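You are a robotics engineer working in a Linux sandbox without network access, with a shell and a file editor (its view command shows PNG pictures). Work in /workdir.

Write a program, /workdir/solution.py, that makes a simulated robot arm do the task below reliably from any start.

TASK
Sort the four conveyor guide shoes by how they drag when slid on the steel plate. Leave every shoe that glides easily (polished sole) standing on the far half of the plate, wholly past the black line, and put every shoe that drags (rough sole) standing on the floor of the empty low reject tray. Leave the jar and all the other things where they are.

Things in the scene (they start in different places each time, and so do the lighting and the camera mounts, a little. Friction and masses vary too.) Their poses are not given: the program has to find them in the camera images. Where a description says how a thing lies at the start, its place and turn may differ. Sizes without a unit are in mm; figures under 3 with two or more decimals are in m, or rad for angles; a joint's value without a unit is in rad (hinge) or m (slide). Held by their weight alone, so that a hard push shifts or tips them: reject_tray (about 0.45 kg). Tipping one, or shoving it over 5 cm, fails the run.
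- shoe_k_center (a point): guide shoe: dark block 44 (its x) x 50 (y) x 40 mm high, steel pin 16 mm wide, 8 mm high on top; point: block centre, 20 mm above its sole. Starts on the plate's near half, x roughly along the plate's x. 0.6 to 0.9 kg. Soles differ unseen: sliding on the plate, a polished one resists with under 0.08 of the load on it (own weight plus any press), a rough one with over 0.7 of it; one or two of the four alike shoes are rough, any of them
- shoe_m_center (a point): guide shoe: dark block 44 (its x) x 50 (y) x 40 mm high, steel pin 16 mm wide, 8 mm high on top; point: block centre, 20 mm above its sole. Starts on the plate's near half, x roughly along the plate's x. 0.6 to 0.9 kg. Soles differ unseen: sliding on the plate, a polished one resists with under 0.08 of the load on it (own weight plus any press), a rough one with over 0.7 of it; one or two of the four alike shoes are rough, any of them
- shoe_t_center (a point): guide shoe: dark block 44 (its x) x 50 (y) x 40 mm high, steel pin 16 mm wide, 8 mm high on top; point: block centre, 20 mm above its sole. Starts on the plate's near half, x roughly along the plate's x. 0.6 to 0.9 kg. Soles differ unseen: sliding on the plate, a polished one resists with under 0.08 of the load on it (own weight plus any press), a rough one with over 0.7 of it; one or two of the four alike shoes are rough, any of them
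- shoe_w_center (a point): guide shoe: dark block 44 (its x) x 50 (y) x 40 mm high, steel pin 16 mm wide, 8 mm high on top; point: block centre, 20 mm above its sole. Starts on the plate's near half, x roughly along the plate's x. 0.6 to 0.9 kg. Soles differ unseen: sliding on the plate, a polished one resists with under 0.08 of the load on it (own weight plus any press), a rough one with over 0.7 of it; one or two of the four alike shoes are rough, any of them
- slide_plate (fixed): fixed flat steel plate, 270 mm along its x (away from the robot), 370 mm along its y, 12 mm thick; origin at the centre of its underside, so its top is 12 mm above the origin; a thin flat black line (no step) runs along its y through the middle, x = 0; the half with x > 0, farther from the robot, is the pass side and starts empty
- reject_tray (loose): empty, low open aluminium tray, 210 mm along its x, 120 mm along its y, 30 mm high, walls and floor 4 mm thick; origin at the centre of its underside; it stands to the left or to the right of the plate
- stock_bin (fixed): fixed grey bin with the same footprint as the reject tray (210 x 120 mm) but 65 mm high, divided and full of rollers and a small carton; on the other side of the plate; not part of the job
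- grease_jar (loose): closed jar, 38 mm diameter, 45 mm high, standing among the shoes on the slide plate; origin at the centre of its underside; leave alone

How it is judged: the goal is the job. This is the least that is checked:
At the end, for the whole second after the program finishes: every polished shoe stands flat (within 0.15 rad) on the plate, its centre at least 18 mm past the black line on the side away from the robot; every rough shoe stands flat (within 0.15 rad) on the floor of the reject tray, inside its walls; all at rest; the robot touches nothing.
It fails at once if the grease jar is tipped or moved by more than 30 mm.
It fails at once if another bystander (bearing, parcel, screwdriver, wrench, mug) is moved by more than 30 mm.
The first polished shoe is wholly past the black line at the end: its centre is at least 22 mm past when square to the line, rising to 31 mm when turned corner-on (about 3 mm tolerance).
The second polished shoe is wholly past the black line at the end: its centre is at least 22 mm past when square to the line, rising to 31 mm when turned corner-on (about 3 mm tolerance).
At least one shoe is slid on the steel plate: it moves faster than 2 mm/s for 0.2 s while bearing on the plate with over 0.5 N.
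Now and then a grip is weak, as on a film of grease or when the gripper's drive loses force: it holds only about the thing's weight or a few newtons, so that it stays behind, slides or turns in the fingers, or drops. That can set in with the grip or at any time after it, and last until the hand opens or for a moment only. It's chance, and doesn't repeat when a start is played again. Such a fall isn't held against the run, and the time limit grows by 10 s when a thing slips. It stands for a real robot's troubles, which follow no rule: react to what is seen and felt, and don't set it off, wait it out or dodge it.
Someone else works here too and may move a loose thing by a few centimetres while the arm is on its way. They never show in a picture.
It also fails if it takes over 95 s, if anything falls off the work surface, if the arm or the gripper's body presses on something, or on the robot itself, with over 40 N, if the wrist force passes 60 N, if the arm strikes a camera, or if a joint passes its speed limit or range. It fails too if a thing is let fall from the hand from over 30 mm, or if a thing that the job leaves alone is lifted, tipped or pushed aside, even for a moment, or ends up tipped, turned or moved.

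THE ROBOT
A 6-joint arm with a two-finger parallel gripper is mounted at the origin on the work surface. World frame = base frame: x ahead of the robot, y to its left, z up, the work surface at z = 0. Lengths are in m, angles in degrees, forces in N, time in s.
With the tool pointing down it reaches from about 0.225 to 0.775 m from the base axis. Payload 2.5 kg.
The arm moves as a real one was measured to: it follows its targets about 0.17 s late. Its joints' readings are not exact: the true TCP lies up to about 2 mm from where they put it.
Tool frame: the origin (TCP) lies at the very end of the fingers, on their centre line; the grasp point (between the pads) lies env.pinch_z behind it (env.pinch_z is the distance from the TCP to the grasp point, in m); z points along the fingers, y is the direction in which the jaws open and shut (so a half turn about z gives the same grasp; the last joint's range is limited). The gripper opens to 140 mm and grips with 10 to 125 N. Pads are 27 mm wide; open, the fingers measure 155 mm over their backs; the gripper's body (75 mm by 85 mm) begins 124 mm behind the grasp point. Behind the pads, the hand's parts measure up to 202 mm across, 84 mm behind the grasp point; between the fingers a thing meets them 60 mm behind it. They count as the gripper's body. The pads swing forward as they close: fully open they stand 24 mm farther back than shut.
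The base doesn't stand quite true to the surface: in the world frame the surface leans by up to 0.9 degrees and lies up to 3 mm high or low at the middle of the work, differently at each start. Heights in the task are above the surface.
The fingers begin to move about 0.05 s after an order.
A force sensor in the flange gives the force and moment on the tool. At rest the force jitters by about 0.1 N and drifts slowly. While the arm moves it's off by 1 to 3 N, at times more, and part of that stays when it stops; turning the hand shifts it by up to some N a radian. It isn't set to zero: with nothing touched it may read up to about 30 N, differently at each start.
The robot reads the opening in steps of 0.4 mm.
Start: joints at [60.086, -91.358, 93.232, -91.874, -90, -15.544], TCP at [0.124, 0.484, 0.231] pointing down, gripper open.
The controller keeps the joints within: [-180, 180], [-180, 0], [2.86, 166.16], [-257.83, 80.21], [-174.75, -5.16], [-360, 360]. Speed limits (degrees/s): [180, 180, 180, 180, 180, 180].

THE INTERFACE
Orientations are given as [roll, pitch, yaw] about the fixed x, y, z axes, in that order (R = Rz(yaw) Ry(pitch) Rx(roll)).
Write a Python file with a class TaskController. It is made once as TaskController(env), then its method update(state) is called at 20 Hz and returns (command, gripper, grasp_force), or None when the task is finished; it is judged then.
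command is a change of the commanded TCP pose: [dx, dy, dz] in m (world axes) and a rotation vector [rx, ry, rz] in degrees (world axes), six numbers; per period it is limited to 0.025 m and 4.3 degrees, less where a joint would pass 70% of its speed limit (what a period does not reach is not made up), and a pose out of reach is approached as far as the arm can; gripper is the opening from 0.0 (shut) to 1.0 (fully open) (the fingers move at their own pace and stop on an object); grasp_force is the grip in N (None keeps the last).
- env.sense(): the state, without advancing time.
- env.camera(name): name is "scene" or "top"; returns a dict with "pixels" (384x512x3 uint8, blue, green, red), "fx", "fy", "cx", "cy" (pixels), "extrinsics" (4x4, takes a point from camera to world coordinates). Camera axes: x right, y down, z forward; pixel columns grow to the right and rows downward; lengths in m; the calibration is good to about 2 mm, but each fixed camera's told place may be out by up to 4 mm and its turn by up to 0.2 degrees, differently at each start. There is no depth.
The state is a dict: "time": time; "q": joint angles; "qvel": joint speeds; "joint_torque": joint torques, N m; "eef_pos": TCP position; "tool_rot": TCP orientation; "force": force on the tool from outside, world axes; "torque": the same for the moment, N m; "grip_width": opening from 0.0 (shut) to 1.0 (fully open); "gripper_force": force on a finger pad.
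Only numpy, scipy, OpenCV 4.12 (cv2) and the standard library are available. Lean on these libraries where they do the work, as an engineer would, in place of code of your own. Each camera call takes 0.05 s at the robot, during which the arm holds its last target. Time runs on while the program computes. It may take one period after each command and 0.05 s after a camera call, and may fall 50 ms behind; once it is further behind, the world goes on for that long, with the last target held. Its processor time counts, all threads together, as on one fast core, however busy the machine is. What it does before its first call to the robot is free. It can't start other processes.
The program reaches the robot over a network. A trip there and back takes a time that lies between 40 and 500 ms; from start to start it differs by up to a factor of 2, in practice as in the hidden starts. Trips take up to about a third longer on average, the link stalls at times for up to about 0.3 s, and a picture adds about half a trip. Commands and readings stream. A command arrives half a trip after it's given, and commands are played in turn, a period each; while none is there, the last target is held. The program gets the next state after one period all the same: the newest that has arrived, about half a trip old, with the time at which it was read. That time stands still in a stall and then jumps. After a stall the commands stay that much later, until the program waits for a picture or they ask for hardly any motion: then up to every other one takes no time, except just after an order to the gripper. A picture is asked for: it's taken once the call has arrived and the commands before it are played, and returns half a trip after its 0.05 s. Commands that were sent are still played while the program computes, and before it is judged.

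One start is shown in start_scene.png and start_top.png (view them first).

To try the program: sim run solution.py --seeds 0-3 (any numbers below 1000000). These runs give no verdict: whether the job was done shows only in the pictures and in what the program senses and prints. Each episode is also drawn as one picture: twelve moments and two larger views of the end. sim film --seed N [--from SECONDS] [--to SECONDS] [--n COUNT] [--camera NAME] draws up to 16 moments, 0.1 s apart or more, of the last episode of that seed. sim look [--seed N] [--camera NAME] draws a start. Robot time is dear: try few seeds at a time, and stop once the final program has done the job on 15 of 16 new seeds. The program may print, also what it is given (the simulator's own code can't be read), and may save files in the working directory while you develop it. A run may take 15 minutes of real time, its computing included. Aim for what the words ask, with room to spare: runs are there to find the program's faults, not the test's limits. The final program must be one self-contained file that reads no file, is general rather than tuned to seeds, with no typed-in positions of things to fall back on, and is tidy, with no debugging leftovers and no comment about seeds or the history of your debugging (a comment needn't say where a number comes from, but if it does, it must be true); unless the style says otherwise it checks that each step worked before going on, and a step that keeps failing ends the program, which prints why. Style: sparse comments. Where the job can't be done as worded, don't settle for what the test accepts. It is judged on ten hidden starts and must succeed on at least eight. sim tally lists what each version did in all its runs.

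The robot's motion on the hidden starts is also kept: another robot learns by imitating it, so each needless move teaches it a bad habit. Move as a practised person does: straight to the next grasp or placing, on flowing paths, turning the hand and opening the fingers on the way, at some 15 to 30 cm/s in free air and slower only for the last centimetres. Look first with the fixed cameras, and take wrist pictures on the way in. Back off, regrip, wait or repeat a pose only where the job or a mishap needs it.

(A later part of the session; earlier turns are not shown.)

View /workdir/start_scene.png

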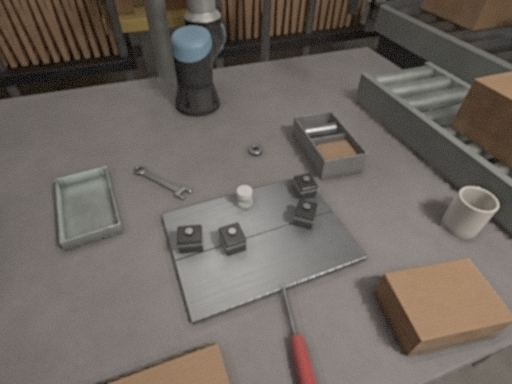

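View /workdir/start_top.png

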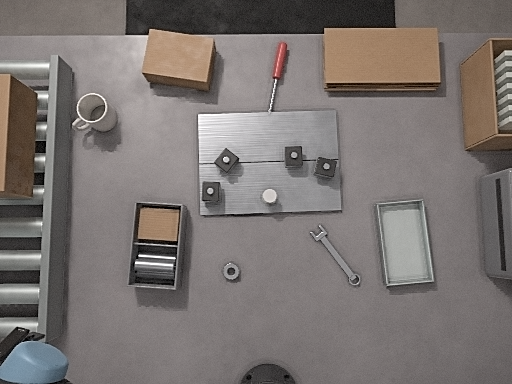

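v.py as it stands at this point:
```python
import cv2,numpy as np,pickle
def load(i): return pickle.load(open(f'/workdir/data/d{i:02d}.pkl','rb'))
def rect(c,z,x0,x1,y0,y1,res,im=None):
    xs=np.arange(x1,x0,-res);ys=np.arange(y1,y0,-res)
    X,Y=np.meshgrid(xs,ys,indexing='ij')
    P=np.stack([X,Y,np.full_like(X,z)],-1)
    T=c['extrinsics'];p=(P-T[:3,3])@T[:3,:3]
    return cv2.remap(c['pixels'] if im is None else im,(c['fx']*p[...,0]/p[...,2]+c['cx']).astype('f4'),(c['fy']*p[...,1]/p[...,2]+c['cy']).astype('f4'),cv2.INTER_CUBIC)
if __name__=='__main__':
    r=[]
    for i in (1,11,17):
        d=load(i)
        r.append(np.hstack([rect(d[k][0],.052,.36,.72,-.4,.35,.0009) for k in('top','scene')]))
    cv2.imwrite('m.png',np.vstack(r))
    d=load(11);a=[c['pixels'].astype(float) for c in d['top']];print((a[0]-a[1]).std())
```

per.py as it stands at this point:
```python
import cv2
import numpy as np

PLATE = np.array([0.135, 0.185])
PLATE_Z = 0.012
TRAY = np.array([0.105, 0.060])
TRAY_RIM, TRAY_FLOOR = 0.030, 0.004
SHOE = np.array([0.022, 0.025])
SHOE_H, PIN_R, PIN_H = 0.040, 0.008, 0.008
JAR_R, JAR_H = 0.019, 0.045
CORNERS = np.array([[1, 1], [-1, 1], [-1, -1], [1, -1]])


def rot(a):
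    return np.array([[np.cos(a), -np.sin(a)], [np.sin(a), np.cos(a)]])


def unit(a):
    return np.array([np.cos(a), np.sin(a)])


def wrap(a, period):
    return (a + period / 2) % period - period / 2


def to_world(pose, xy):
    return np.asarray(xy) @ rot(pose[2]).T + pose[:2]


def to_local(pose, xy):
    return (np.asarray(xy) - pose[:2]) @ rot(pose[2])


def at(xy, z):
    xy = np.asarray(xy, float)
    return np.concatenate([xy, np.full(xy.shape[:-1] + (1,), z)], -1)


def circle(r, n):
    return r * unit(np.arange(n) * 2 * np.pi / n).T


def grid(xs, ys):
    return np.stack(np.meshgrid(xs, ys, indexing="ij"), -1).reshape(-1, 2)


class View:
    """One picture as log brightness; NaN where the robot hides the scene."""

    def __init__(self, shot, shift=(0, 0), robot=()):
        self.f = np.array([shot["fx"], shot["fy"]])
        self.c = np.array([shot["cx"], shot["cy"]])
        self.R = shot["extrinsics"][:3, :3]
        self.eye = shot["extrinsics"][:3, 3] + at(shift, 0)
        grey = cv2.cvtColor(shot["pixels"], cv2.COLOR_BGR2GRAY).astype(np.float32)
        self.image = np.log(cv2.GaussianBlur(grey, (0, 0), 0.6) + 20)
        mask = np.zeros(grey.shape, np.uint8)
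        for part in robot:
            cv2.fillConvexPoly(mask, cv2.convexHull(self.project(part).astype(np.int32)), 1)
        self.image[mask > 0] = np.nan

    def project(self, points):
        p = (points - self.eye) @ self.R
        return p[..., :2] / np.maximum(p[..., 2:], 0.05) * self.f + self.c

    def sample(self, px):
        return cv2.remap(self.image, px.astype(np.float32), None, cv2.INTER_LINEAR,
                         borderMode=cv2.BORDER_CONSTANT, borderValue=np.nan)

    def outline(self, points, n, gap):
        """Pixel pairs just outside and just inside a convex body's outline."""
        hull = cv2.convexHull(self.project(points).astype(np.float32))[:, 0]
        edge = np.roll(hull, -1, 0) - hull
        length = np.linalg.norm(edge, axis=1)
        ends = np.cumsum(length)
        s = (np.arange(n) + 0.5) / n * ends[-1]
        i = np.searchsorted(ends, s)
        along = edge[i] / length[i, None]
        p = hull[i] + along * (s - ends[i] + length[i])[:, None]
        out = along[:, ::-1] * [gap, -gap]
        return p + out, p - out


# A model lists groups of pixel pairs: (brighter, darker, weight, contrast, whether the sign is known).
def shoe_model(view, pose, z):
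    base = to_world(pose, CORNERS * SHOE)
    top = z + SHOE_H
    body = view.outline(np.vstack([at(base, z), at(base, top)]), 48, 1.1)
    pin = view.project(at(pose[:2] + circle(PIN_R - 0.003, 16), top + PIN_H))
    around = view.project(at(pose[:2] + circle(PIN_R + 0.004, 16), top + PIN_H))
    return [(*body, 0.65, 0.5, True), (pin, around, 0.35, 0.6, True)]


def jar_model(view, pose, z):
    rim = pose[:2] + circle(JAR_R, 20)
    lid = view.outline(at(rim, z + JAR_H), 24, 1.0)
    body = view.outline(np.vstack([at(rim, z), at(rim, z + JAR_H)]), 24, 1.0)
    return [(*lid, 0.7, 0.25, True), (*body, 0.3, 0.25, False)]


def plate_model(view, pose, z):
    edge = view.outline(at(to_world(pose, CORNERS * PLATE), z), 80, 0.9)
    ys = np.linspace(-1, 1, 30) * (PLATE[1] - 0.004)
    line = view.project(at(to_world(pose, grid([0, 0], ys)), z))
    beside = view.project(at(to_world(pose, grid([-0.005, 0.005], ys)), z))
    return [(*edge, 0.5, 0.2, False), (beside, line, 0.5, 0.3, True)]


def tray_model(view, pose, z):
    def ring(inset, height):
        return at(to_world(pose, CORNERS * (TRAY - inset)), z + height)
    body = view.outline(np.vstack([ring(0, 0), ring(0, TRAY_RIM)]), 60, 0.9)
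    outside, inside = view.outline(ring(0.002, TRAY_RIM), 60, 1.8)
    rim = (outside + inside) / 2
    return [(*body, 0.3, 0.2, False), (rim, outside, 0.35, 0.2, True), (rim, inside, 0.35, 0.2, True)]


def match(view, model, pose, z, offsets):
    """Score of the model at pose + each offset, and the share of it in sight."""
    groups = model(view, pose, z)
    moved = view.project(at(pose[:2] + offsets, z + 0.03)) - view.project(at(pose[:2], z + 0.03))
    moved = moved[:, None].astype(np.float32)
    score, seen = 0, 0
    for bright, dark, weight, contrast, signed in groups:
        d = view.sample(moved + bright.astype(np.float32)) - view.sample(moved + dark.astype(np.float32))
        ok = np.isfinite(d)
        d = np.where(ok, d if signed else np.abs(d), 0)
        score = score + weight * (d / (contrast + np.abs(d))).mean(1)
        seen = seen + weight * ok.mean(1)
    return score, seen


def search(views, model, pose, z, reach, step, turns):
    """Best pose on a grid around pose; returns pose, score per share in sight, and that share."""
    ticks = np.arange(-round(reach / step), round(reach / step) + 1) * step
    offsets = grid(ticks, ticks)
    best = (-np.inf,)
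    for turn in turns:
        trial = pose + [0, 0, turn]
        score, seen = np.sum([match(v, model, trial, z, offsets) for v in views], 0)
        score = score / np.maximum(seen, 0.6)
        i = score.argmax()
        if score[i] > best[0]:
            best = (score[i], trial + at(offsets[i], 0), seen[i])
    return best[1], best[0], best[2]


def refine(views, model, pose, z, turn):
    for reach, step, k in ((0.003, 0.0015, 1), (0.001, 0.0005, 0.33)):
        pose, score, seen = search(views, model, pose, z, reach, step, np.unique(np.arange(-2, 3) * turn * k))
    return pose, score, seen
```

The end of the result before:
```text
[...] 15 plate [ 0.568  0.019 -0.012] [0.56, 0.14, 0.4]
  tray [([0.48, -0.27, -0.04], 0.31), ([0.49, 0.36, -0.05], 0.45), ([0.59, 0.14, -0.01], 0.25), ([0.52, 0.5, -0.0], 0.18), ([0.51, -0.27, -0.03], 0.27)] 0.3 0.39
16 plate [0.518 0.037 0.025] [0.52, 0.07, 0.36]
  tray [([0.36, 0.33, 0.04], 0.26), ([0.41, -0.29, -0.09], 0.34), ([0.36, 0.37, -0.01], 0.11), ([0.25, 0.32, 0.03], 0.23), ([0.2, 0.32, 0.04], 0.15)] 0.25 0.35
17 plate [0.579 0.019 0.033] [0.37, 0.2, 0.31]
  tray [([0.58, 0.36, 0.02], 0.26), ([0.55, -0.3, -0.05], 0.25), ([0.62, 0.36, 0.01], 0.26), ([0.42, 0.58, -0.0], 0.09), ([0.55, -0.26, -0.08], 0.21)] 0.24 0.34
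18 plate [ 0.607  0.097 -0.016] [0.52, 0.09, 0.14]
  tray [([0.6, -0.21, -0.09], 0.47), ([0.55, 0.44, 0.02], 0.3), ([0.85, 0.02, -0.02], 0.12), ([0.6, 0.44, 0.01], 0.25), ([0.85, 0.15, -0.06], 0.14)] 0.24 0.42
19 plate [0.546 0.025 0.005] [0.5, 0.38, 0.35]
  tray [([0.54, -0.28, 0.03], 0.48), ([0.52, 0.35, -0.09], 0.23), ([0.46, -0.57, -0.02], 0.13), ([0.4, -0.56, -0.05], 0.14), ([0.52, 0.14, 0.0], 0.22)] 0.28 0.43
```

```bash
cd /workdir; cat > t2.py <<'E'
from per import *
from v import load,rect
T=[(.61,.21),(.55,-.38),(.59,.27),(.44,.28),(.58,-.33),(.57,.31),(.42,.4),(.59,.36),(.55,.29),(.53,.22),(.49,.25),(.56,-.38),(.41,.21),(.47,-.2),(.53,-.25),(.49,.36),(.41,-.29),(.55,-.29),(.6,-.21),(.54,-.28)]
if __name__=='__main__':
  ims=[rect(load(i)['top'][0],.03,x-.13,x+.1299,y-.095,y+.0949,.0008) for i,(x,y) in enumerate(T)]
  ims=[m[:324,:236] for m in ims];ims.append(ims[0]*0)
  cv2.imwrite('m.png',np.vstack([np.hstack(ims[i*7:i*7+7]) for i in range(3)]))
E
python t2.py
```

View /workdir/m.png

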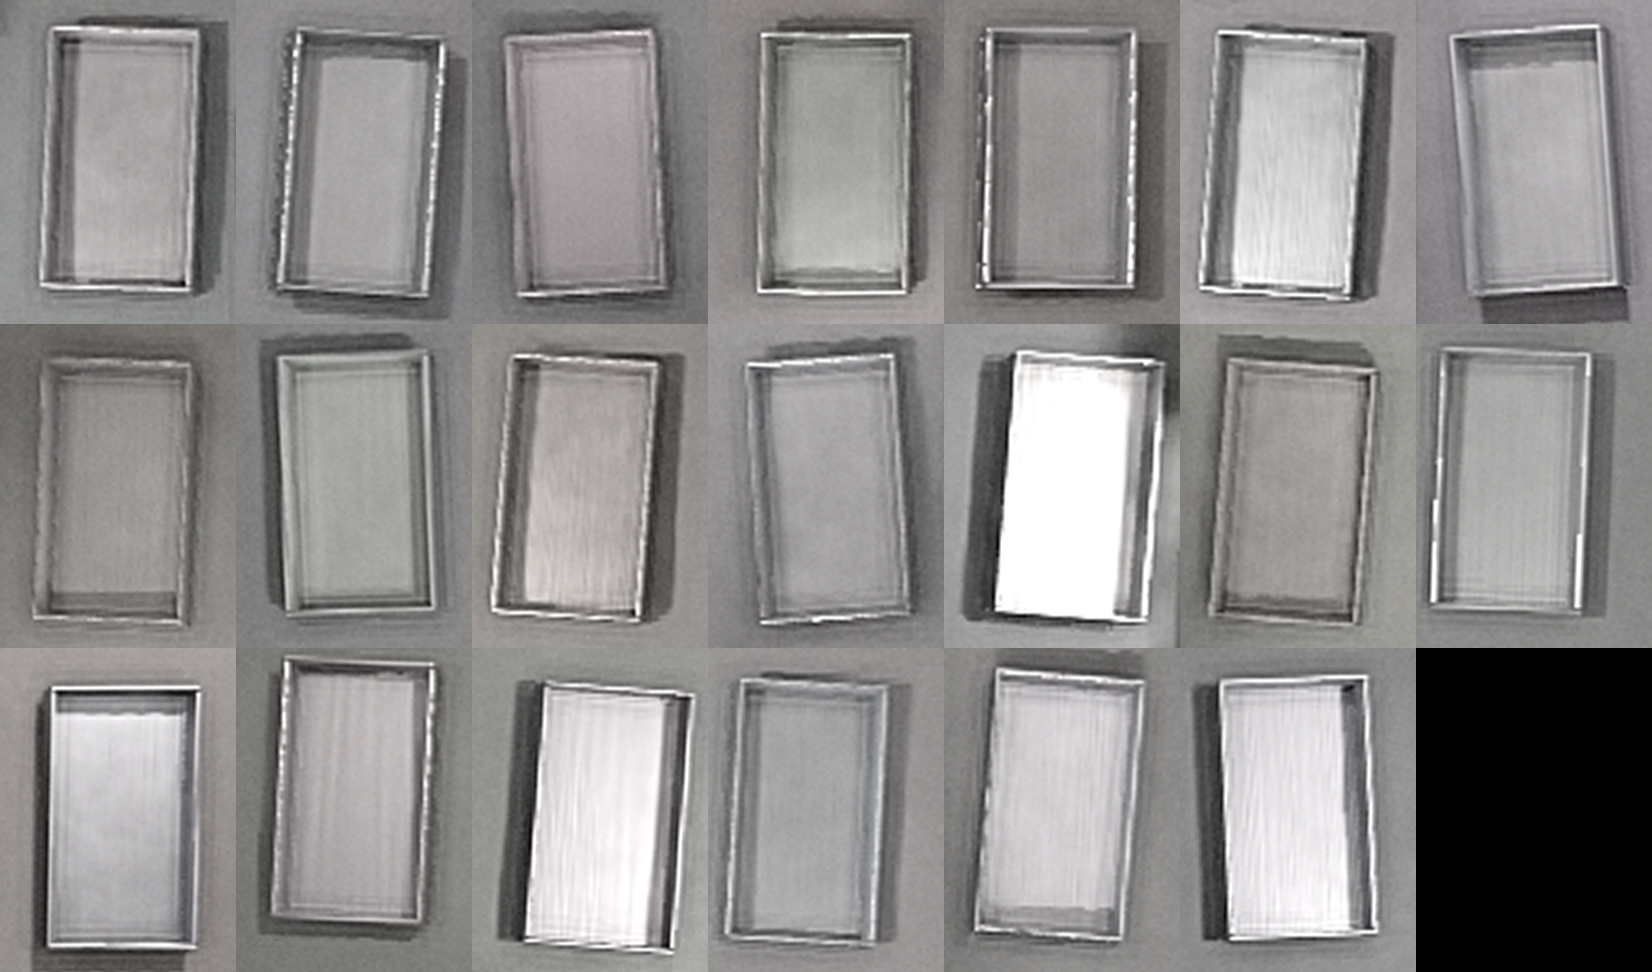

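```bash
cd /workdir; cat >> per.py <<'E'


def rectangles(view, half, z, order, count):
    """Likely poses of a rectangle drawn by edges (order 1) or by bright lines (order 2)."""
    res = 0.004
    xs, ys = np.arange(0.15, 0.9, res), np.arange(-0.62, 0.62, res)
    cells = grid(xs, ys).reshape(len(xs), len(ys), 2)
    plan = view.sample(view.project(at(cells, z)))
    across = [np.nan_to_num(cv2.Sobel(plan, -1, *d)) for d in ((0, order), (order, 0))]
    gx, gy = [np.clip(np.abs(g) if order == 1 else -g, 0, 0.6) for g in across]
    r = int(np.hypot(*half) / res) + 2
    yaws = np.radians(np.arange(-21, 22, 1.5))
    maps = []
    for yaw in yaws:
        c = np.round(CORNERS * half @ rot(yaw).T / res + r).astype(int)[:, ::-1]
        ky, kx = np.zeros((2, 2 * r + 1, 2 * r + 1), np.float32)
        for i in range(4):
            cv2.line(kx if i % 2 else ky, c[i], c[(i + 1) % 4], 1)
        maps.append(cv2.filter2D(gx - gy, -1, kx / kx.sum() - ky / ky.sum()))
    best, which = np.max(maps, 0), np.argmax(maps, 0)
    poses = []
    for _ in range(count):
        i, j = np.unravel_index(best.argmax(), best.shape)
        poses.append(np.append(cells[i, j], yaws[which[i, j]]))
        cv2.circle(best, (int(j), int(i)), 8, -1, -1)
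    return poses


def find_plate(top):
    fits = []
    for pose in rectangles(top, PLATE, PLATE_Z, 1, 2):
        pose = search([top], plate_model, pose, PLATE_Z, 0.008, 0.002, np.radians([-1, 0, 1]))[0]
        fits.append(refine([top], plate_model, pose, PLATE_Z, 0.005))
    return max(fits, key=lambda f: f[1])[:2]


def find_tray(top, plate):
    """The rimmed rectangle beside the plate whose floor is bare."""
    fits = [(None, 0)]
    for pose in rectangles(top, TRAY, TRAY_RIM, 2, 6):
        floor = to_world(pose, grid(np.linspace(-0.07, 0.07, 20), np.linspace(-0.02, 0.02, 6)))
        clutter = np.nanstd(top.sample(top.project(at(floor, TRAY_FLOOR))[None]))
        if abs(to_local(plate, pose[:2])[1]) > PLATE[1] + 0.04:
            pose, score, _ = refine([top], tray_model, pose, 0, 0.01)
            fits.append((pose, score - clutter))
    print([round(float(f[1]),2) for f in fits])
    return max(fits, key=lambda f: f[1])


def find_shoes(top, cells, count):
    """The best shoe fits among the bright pins on dark blocks at the given cells."""
    z = PLATE_Z + SHOE_H + PIN_H
    centre = top.project(at(cells, z))[:, None]
    scale = top.f[0] / (top.eye[2] - z)
    pin = top.sample(centre + circle(0.003 * scale, 4)).mean(1)
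    block = top.sample(centre + circle(0.015 * scale, 12)).max(1)
    contrast = np.nan_to_num(pin - block, nan=-1)
    fits = []
    for _ in range(count + 3):
        xy = cells[contrast.argmax()]
        contrast[np.linalg.norm(cells - xy, axis=1) < 0.035] = -1
        pose = search([top], shoe_model, at(xy, 0), PLATE_Z, 0.002, 0.002, np.radians(np.arange(-90, 90, 10)))[0]
        fits.append(refine([top], shoe_model, pose, PLATE_Z, 0.04)[:2])
    return sorted(fits, key=lambda f: -f[1])
E
cat > t1.py <<'E'
from per import *
from v import load,rect
import time
def draw(view,im,model,pose,z,k=3,col=(0,0,255)):
    for g in model(view,pose,z)[-1 if model is tray_model else 0:][:2]:
        for p in (g[0] if model is tray_model else (g[0]+g[1])/2): cv2.circle(im,tuple(((p+.5)*k).astype(int)),1,col,-1)
if __name__=='__main__':
 ims=[];np.set_printoptions(precision=2,suppress=True,linewidth=200)
 for i in range(20):
    d=load(i);top=View(d['top'][0]);sc=View(d['scene'][0]);t0=time.process_time()
    plate,ps=find_plate(top);tray,ts=find_tray(top,plate)
    cells=to_world(plate,grid(np.arange(-.135,.135,.002),np.arange(-.185,.185,.002)))
    sh=find_shoes(top,cells,4)
    jar,js,_=search([top],jar_model,plate,PLATE_Z,.17,.003,[0]);jar,js,_=refine([top],jar_model,jar,PLATE_Z,0)
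    print(i,round(time.process_time()-t0,2),'plate',round(ps,2),'tray',round(ts,2),'jar',round(js,2),'shoes',np.array([s[1] for s in sh]))
    out=[]
    for m,p,z in [(shoe_model,s[0],PLATE_Z) for s in sh[:4]]+[(jar_model,jar,PLATE_Z),(tray_model,tray,0),(plate_model,plate,PLATE_Z)]:
        q=search([sc],m,p,z,.014,.002,[0])[0];q,s,seen=refine([sc],m,q,z,.05 if m is shoe_model else 0 if m is jar_model else .005)
        out.append(f'({(q-p)[0]*1e3:.0f},{(q-p)[1]*1e3:.0f},{np.degrees(q-p)[2]:.0f}|{s:.2f})')
    print('    ',*out)
    P=np.array([s[0][:2] for s in sh[:4]]+[jar[:2]]);D=np.linalg.norm(P[:,None]-P,axis=2)+np.eye(5)
    print('     mind',round(D[:4,:4].min()*1e3),round(D[4].min()*1e3),(to_local(plate,P)*1e3).round().astype(int).tolist())
    im=cv2.resize(d['top'][0]['pixels'],None,fx=3,fy=3,interpolation=cv2.INTER_CUBIC)
    for s in sh[:4]: draw(top,im,shoe_model,s[0],PLATE_Z)
    draw(top,im,jar_model,jar,PLATE_Z);draw(top,im,tray_model,tray,0);draw(top,im,plate_model,plate,PLATE_Z)
    c=(top.project(at(plate[:2]*.68+.32*tray[:2],0))*3).astype(int)
    ims.append(cv2.resize(im[c[1]-210:c[1]+210,c[0]-360:c[0]+360],None,fx=.65,fy=.65,interpolation=cv2.INTER_AREA))
 cv2.imwrite('m.png',np.vstack([np.hstack(ims[i*4:i*4+4]) for i in range(5)]))
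E
OMP_NUM_THREADS=1 python t1.py
```

View /workdir/m.png

```text
[0.0, -0.05, 0.17, 0.52, 0.05, -0.05]
0 1.04 plate 0.51 tray 0.52 jar 0.37 shoes [0.53 0.51 0.46 0.46 0.16 0.09 0.07]
     (-1,-3,3|0.35) (-3,-1,-3|0.34) (-4,1,-4|0.36) (-2,0,0|0.34) (-14,-4,0|0.34) (-6,5,-0|0.31) (-2,1,1|0.30)
     mind 94 6 [[-60, -148], [-75, -23], [-11, 68], [10, -62], [-7, 71]]
[0.0, -0.06, -0.12, -0.14, -0.15, -0.31, -0.25]
1 1.01 plate 0.46 tray 0 jar 0.43 shoes [0.5  0.47 0.43 0.42 0.09 0.07 0.01]
Traceback (most recent call last):
  File "/workdir/t1.py", line 18, in <module>
    q=search([sc],m,p,z,.014,.002,[0])[0];q,s,seen=refine([sc],m,q,z,.05 if m is shoe_model else 0 if m is jar_model else .005)
      ~~~~~~^^^^^^^^^^^^^^^^^^^^^^^^^^
  File "/workdir/per.py", line 139, in search
    trial = pose + [0, 0, turn]
            ~~~~~^~~~~~~~~~~~~~
TypeError: unsupported operand type(s) for +: 'NoneType' and 'list'
```

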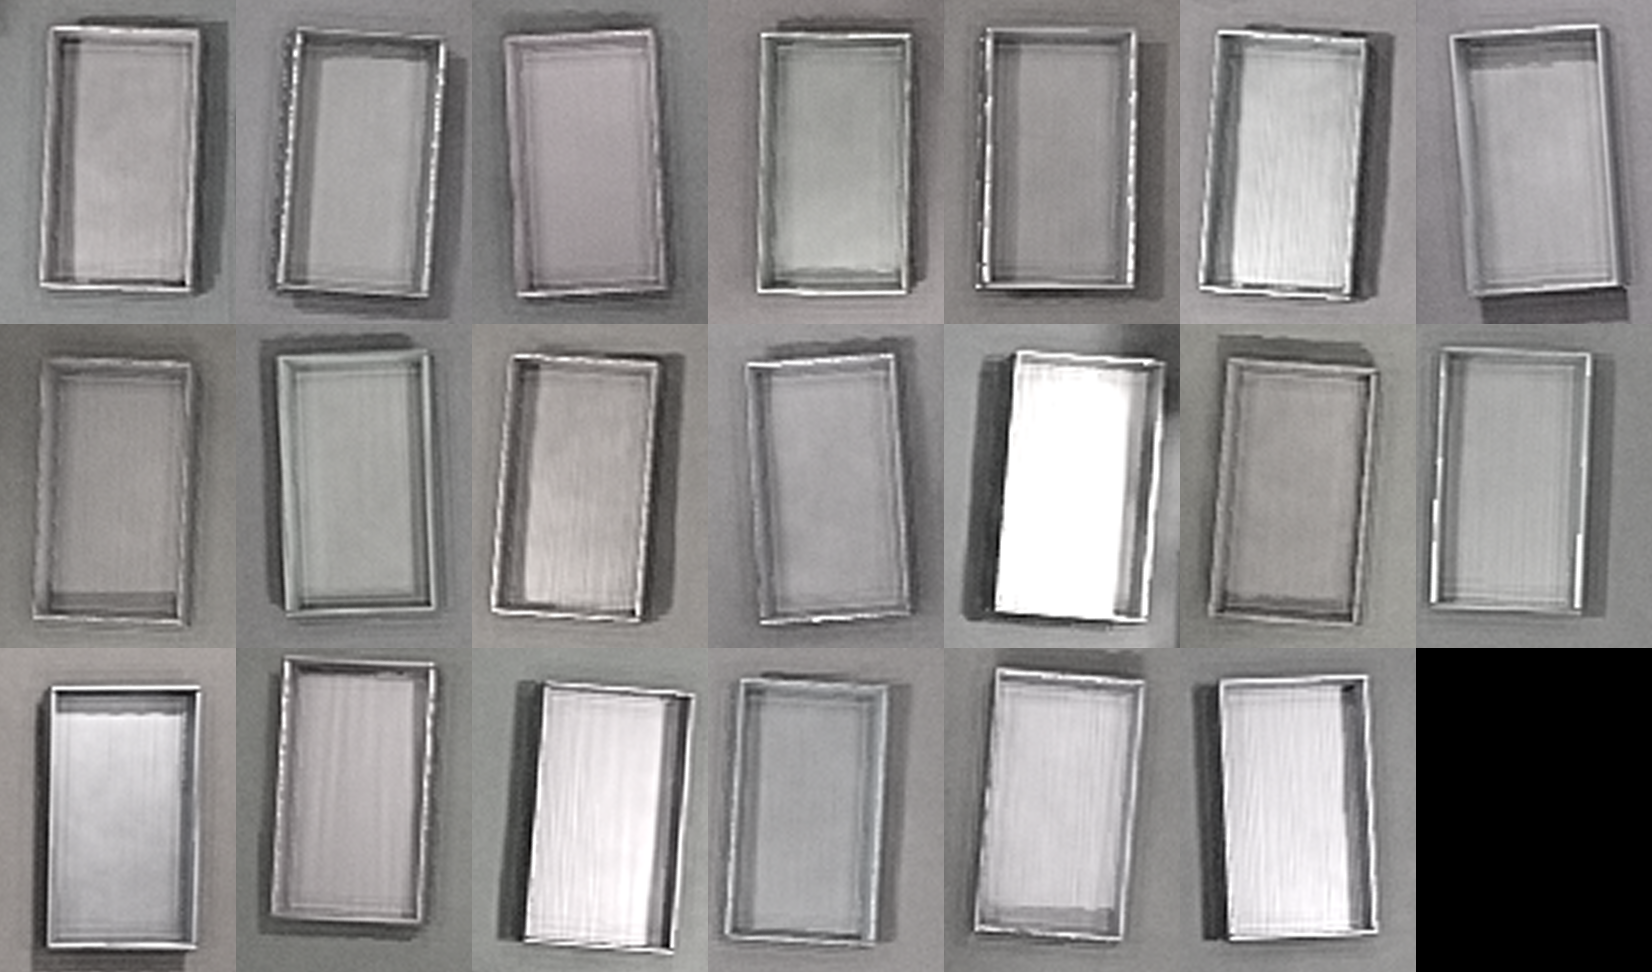

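```bash
cd /workdir; python - <<'E'
s=open('per.py').read()
s=s.replace("res = 0.004\n","res = 0.0035\n")
s=s.replace("np.clip(np.abs(g) if order == 1 else -g, 0, 0.6)","np.clip(np.abs(g) if order == 1 else -g, -0.6, 0.6)")
s=s.replace("maps.append(cv2.filter2D(gx - gy, -1, kx / kx.sum() - ky / ky.sum()))","maps.append(cv2.filter2D(gx, -1, kx / kx.sum()) + cv2.filter2D(gy, -1, ky / ky.sum()))")
s=s.replace("""    return [(*lid, 0.7, 0.25, True), (*body, 0.3, 0.25, False)]""","""    face = view.project(at(pose[:2] + circle(JAR_R / 2, 24), z + JAR_H))
    return [(*lid[::-1], 0.5, 0.25, True), (face, lid[0], 0.25, 0.25, True), (*body, 0.25, 0.25, False)]""")
s+='''

def find_jar(top, plate, shoes):
    cells = to_world(plate, grid(*[np.arange(-h, h, 0.003) for h in PLATE]))
    cells = cells[np.linalg.norm(cells[:, None] - np.array(shoes)[:, :2], axis=2).min(1) > 0.038]
    score = match(top, jar_model, plate, PLATE_Z, cells - plate[:2])[0]
    print('jar2',score[np.linalg.norm(cells-cells[score.argmax()],axis=1)>.02].max())
    return refine([top], jar_model, at(cells[score.argmax()], 0), PLATE_Z, 0)[:2]
'''
open('per.py','w').write(s)
s=open('t1.py').read()
s=s.replace("jar,js,_=search([top],jar_model,plate,PLATE_Z,.17,.003,[0]);jar,js,_=refine([top],jar_model,jar,PLATE_Z,0)","jar,js=find_jar(top,plate,[s[0] for s in sh[:4]])")
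open('t1.py','w').write(s)
E
OMP_NUM_THREADS=1 python t1.py
```

View /workdir/m.png

```text
[0.0, -0.25, -0.17, -0.03, 0.38, -0.16, -0.19]
jar2 0.3326556
0 1.58 plate 0.51 tray 0.38 jar 0.59 shoes [0.53 0.51 0.46 0.46 0.16 0.09 0.07]
     (-1,-3,3|0.35) (-3,-1,-3|0.34) (-4,1,-4|0.36) (-2,0,0|0.34) (-6,2,0|0.45) (-17,5,0|0.31) (-2,1,1|0.30)
     mind 94 111 [[-60, -148], [-75, -23], [-11, 68], [10, -62], [-92, 143]]
[0.0, -0.01, -0.31, -0.2, -0.17, -0.03, -0.18]
jar2 0.2935842
1 1.24 plate 0.46 tray 0 jar 0.57 shoes [0.5  0.47 0.43 0.42 0.08 0.07 0.01]
Traceback (most recent call last):
  File "/workdir/t1.py", line 18, in <module>
    q=search([sc],m,p,z,.014,.002,[0])[0];q,s,seen=refine([sc],m,q,z,.05 if m is shoe_model else 0 if m is jar_model else .005)
      ~~~~~~^^^^^^^^^^^^^^^^^^^^^^^^^^
  File "/workdir/per.py", line 140, in search
    trial = pose + [0, 0, turn]
            ~~~~~^~~~~~~~~~~~~~
TypeError: unsupported operand type(s) for +: 'NoneType' and 'list'
```

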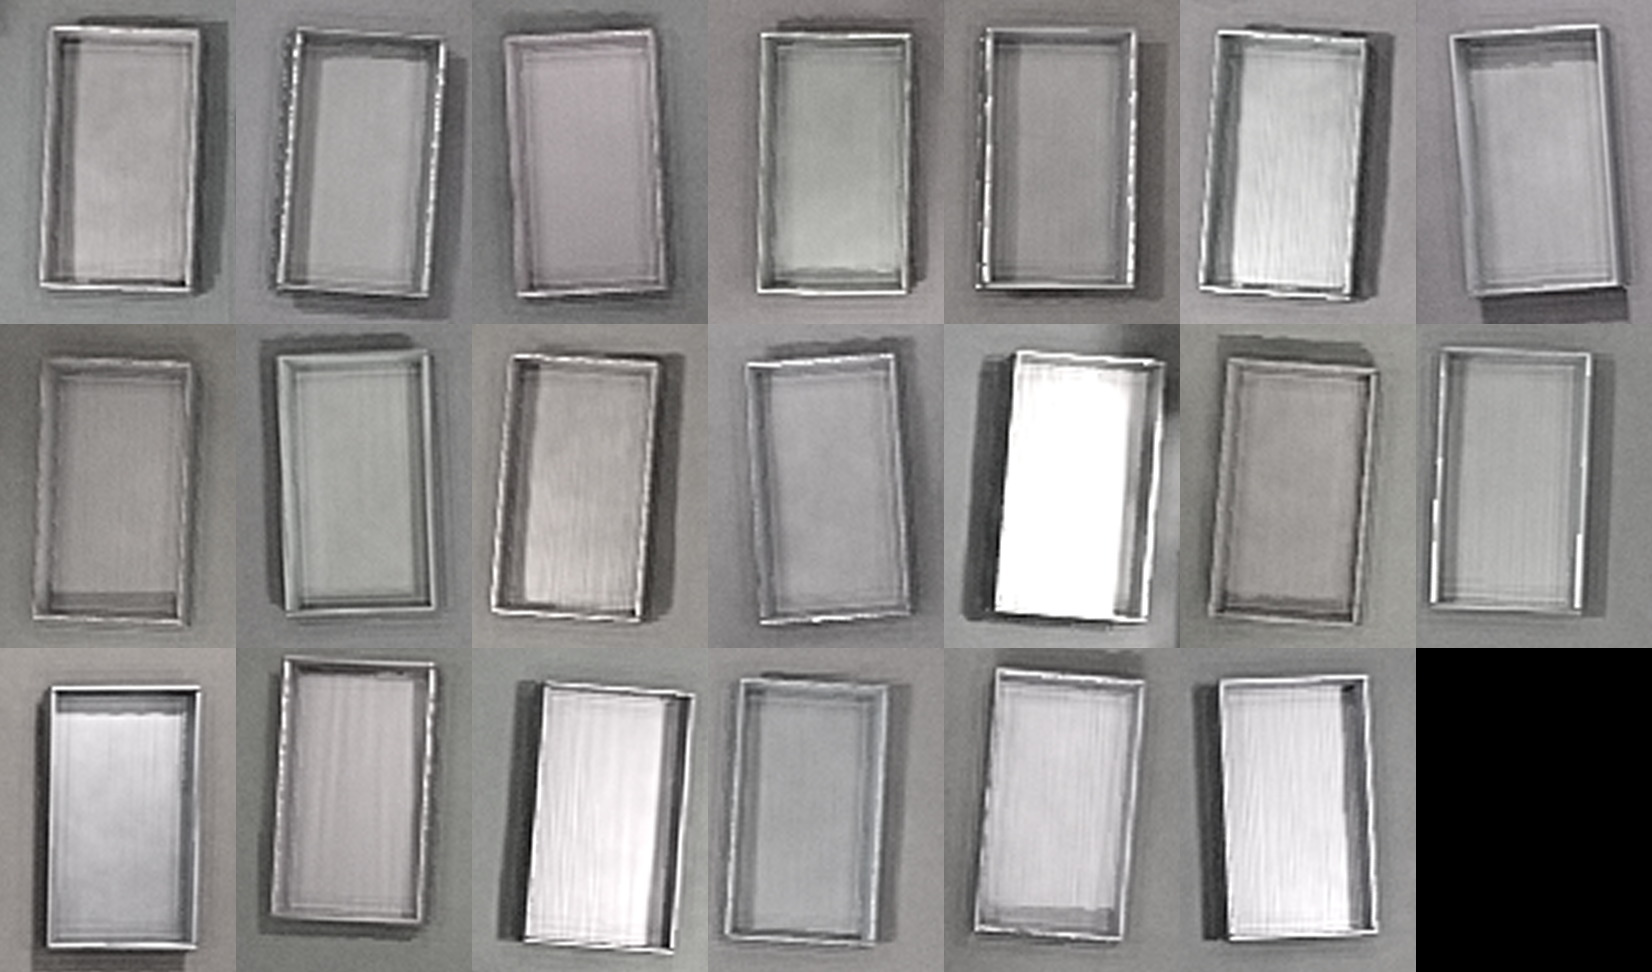

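```bash
cd /workdir; python - <<'E'
s=open('per.py').read()
s=s.replace("-g, -0.6, 0.6)","-g, 0, 0.6)")
s=s.replace("""            pose, score, _ = refine([top], tray_model, pose, 0, 0.01)""","""            pose = search([top], tray_model, pose, 0, 0.008, 0.002, np.radians([-3, -1.5, 0, 1.5, 3]))[0]
            pose, score, _ = refine([top], tray_model, pose, 0, 0.007)""")
s=s.replace("fits = [(None, 0)]","fits = [(plate, -1)]")
open('per.py','w').write(s)
E
OMP_NUM_THREADS=1 python t1.py
```

```text
[-1.0, -0.03, -0.12, -0.25, 0.38, -0.33, -0.16]
jar2 0.3326556
0 1.47 plate 0.51 tray 0.38 jar 0.59 shoes [0.53 0.51 0.46 0.46 0.16 0.09 0.07]
     (-1,-3,3|0.35) (-3,-1,-3|0.34) (-4,1,-4|0.36) (-2,0,0|0.34) (-6,2,0|0.45) (-17,5,0|0.31) (-2,1,1|0.30)
     mind 94 111 [[-60, -148], [-75, -23], [-11, 68], [10, -62], [-92, 143]]
[-1.0, -0.02, -0.31, -0.18, -0.17, -0.2, -0.13]
jar2 0.2935842
1 1.5 plate 0.46 tray -0.02 jar 0.57 shoes [0.5  0.47 0.43 0.42 0.08 0.07 0.01]
     (8,-1,-7|0.32) (4,1,-3|0.38) (4,2,0|0.39) (7,3,4|0.33) (6,2,0|0.46) (-2,-5,1|0.14) (2,4,0|0.29)
     mind 98 101 [[-101, 113], [11, 52], [18, -46], [-21, -142], [-94, -73]]
[-1.0, -0.17, -0.11, -0.07, -0.18, -0.1, -0.02]
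jar2 0.2954814
2 1.54 plate 0.49 tray -0.02 jar 0.49 shoes [0.51 0.51 0.48 0.41 0.1  0.09 0.08]
     (-8,2,-2|0.40) (-6,2,-2|0.30) (-6,1,1|0.41) (-1,0,8|0.26) (-8,-1,0|0.34) (-12,-13,0|0.08) (-4,-1,0|0.33)
     mind 74 102 [[-95, -8], [-99, 120], [-21, -65], [-26, 103], [-89, -141]]
[-1.0, -0.26, 0.01, -0.33, -0.14, -0.17, -0.15]
jar2 0.28560233
3 1.78 plate 0.5 tray 0.01 jar 0.51 shoes [0.51 0.49 0.47 0.46 0.1  0.1  0.07]
     (7,-4,5|0.44) (8,-5,0|0.42) (8,-5,-3|0.41) (8,-5,1|0.42) (7,-5,0|0.38) (16,-12,1|0.15) (7,-4,0|0.43)
     mind 83 84 [[-78, -10], [-78, -126], [-16, 94], [2, -35], [-84, 144]]
[-1.0, -0.17, -0.22, -0.18, -0.08, -0.23, -0.18]
jar2 0.31625193
4 1.44 plate 0.46 tray -0.08 jar 0.55 shoes [0.46 0.44 0.44 0.42 0.11 0.07 0.07]
     (-4,1,4|0.37) (-3,-1,-3|0.35) (-1,1,-2|0.30) (-0,-1,8|0.37) (-6,2,0|0.51) (-11,-5,1|0.14) (-4,1,0|0.32)
     mind 92 95 [[1, 130], [-93, -24], [1, 38], [-10, -87], [-94, 140]]
[-1.0, -0.02, -0.19, -0.03, 0.04, 0.03, -0.02]
jar2 0.2862798
5 1.37 plate 0.41 tray 0.04 jar 0.7 shoes [0.44 0.43 0.4  0.38 0.15 0.08 0.02]
     (5,0,-5|0.33) (2,-3,-8|0.30) (0,-1,8|0.41) (4,-5,-7|0.32) (4,-2,0|0.51) (-14,12,1|0.00) (2,0,1|0.34)
     mind 88 66 [[-77, -85], [-95, 69], [-22, 119], [13, -53], [-94, 3]]
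[-1.0, -0.07, 0.21, -0.15, 0.47, 0.28, 0.15]
jar2 0.331635
6 1.25 plate 0.51 tray 0.47 jar 0.55 shoes [0.5  0.5  0.49 0.48 0.18 0.13 0.08]
     (-2,5,-4|0.26) (0,3,5|0.37) (0,4,4|0.34) (-1,5,-2|0.29) (1,2,0|0.44) (-2,6,1|0.19) (-2,5,0|0.26)
     mind 92 131 [[-85, 140], [3, -51], [-57, 42], [7, 142], [-89, -144]]
[-1.0, -0.07, 0.12, -0.07, 0.07, 0.39, -0.17]
jar2 0.2652282
7 1.31 plate 0.49 tray 0.39 jar 0.48 shoes [0.48 0.45 0.43 0.4  0.14 0.09 0.08]
     (-7,-1,3|0.37) (-6,-1,-4|0.35) (-2,1,2|0.39) (-6,1,-4|0.38) (-6,0,0|0.25) (-3,2,-0|0.24) (-4,-1,0|0.32)
     mind 70 92 [[-69, -93], [-1, -76], [17, 66], [-44, 136], [-79, -2]]
[-1.0, -0.11, -0.22, 0.14, 0.36, -0.19]
jar2 0.31660765
8 1.26 plate 0.51 tray 0.36 jar 0.52 shoes [0.51 0.5  0.5  0.49 0.11 0.06 0.04]
     (8,0,6|0.33) (7,1,-2|0.42) (10,-1,1|0.35) (7,1,-5|0.36) (10,0,0|0.47) (-0,-3,0|0.37) (6,2,-0|0.30)
     mind 93 122 [[14, -27], [-7, -132], [21, 79], [-79, -35], [-82, 144]]
[-1.0, -0.03, -0.13, -0.29, -0.01, -0.07, -0.09]
jar2 0.43328005
9 1.36 plate 0.52 tray -0.01 jar 0.55 shoes [0.5  0.5  0.5  0.43 0.11 0.1  0.07]
     (-4,-3,-6|0.37) (-6,-3,-4|0.41) (-4,-4,-6|0.38) (-3,-3,0|0.40) (-4,-3,0|0.47) (0,8,-0|0.09) (-5,-2,-0|0.38)
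     mind 90 79 [[15, -143], [-76, 145], [-77, -141], [-32, 67], [-74, 1]]
[-1.0, -0.02, -0.24, -0.23, -0.16, -0.21, -0.24]
jar2 0.29268646
10 1.35 plate 0.45 tray -0.02 jar 0.57 shoes [0.47 0.44 0.42 0.37 0.09 0.08 0.07]
     (6,-1,0|0.33) (2,1,-4|0.36) (5,-3,-3|0.32) (4,0,-4|0.40) (2,-1,0|0.28) (5,-6,1|0.13) (4,2,0|0.36)
     mind 101 83 [[-80, -132], [-58, -14], [18, -108], [2, 102], [-75, 69]]
[-1.0, -0.17, 0.37, 0.16, 0.18, -0.23]
jar2 0.31174648
11 1.24 plate 0.56 tray 0.37 jar 0.52 shoes [0.55 0.5  0.5  0.48 0.14 0.11 0.06]
     (2,-4,-1|0.39) (4,-5,1|0.39) (4,-6,2|0.39) (4,-5,0|0.40) (4,-6,0|0.46) (12,-4,-1|0.30) (2,-5,-0|0.29)
     mind 78 75 [[26, -112], [-26, -55], [-66, 87], [7, 25], [-73, 3]]
[-1.0, -0.08, -0.06, -0.11, -0.08, -0.09]
jar2 0.30301502
12 1.29 plate 0.53 tray -0.06 jar 0.53 shoes [0.53 0.52 0.51 0.46 0.12 0.09 0.06]
     (8,-6,-2|0.41) (7,-5,-1|0.44) (7,-5,-8|0.41) (6,-4,4|0.43) (9,-6,0|0.41) (5,6,0|0.07) (5,-5,-0|0.39)
     mind 83 71 [[-78, 143], [-90, -2], [3, -81], [-81, -84], [-82, 68]]
[-1.0, -0.31, -0.05, 0.12, -0.04, -0.05, -0.05]
jar2 0.3402858
13 1.26 plate 0.53 tray 0.12 jar 0.37 shoes [0.49 0.48 0.45 0.42 0.13 0.11 0.1 ]
     (-5,-5,-4|0.38) (-4,-5,-5|0.44) (-4,-6,8|0.38) (-4,-5,-4|0.35) (18,-17,0|0.26) (13,18,1|0.19) (-6,-5,0|0.32)
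     mind 86 145 [[-74, -131], [20, 115], [-41, -31], [12, -99], [-118, 159]]
[-1.0, -0.12, 0.15, 0.19, -0.16, 0.49, 0.05]
jar2 0.37337106
14 1.45 plate 0.55 tray 0.49 jar 0.55 shoes [0.51 0.5  0.5  0.49 0.11 0.11 0.08]
     (-2,-1,2|0.27) (-1,-4,8|0.24) (0,-1,-7|0.28) (2,-2,-8|0.23) (0,-1,0|0.45) (-4,-1,0|0.28) (-3,-3,0|0.24)
     mind 89 108 [[-65, -146], [8, 108], [13, 11], [-79, 127], [-94, -3]]
[-1.0, -0.02, 0.07, 0.41, -0.04, -0.08]
jar2 0.30592495
15 1.26 plate 0.56 tray 0.41 jar 0.37 shoes [0.49 0.49 0.47 0.45 0.11 0.09 0.09]
     (6,-1,5|0.35) (6,0,1|0.33) (6,-3,-5|0.33) (3,-2,-6|0.37) (-10,-12,0|0.16) (18,-3,-0|0.21) (2,1,0|0.27)
     mind 82 136 [[-61, -37], [3, -88], [-97, 63], [6, 89], [-117, -161]]
[-1.0, -0.15, -0.07, 0.12, 0.21, -0.08, -0.14]
jar2 0.26818737
16 1.35 plate 0.52 tray 0.21 jar 0.63 shoes [0.49 0.49 0.47 0.44 0.15 0.09 0.09]
     (9,1,-1|0.31) (7,7,6|0.33) (6,5,6|0.34) (6,4,4|0.34) (9,6,0|0.45) (6,9,-0|0.20) (6,1,-0|0.29)
     mind 83 70 [[-92, 72], [-47, -144], [9, -82], [-21, 9], [-97, 141]]
[-1.0, 0.02, -0.08, -0.02, 0.03, -0.06, -0.11]
jar2 0.24231961
17 1.27 plate 0.37 tray 0.03 jar 0.57 shoes [0.41 0.36 0.35 0.35 0.09 0.08 0.05]
     (6,-2,7|0.40) (6,-1,7|0.38) (8,-1,-8|0.34) (5,1,5|0.38) (10,-3,0|0.49) (-18,-18,-1|0.00) (6,-5,1|0.39)
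     mind 81 65 [[-78, 95], [-80, 1], [-82, -81], [4, 56], [-78, -146]]
[-1.0, -0.16, -0.2, -0.07, -0.2, -0.06]
jar2 0.29197425
18 1.28 plate 0.52 tray -0.06 jar 0.53 shoes [0.52 0.48 0.48 0.42 0.13 0.11 0.08]
     (0,1,-6|0.37) (2,1,2|0.42) (3,2,-1|0.32) (5,1,1|0.33) (0,3,0|0.23) (4,-7,-1|0.16) (0,1,0|0.32)
     mind 83 78 [[-94, -146], [9, -107], [6, 122], [-77, 117], [-76, -70]]
[-1.0, -0.02, 0.27, -0.13, -0.26, -0.21]
jar2 0.32044852
19 1.66 plate 0.5 tray 0.27 jar 0.59 shoes [0.51 0.47 0.43 0.39 0.13 0.1  0.07]
     (-1,-1,4|0.34) (-2,-2,8|0.27) (-5,-5,6|0.29) (-4,-4,0|0.32) (-4,-2,0|0.52) (-2,-6,0|0.19) (-6,-3,1|0.26)
     mind 78 91 [[-69, -137], [-1, -99], [-2, 50], [-85, 105], [-78, -1]]
```

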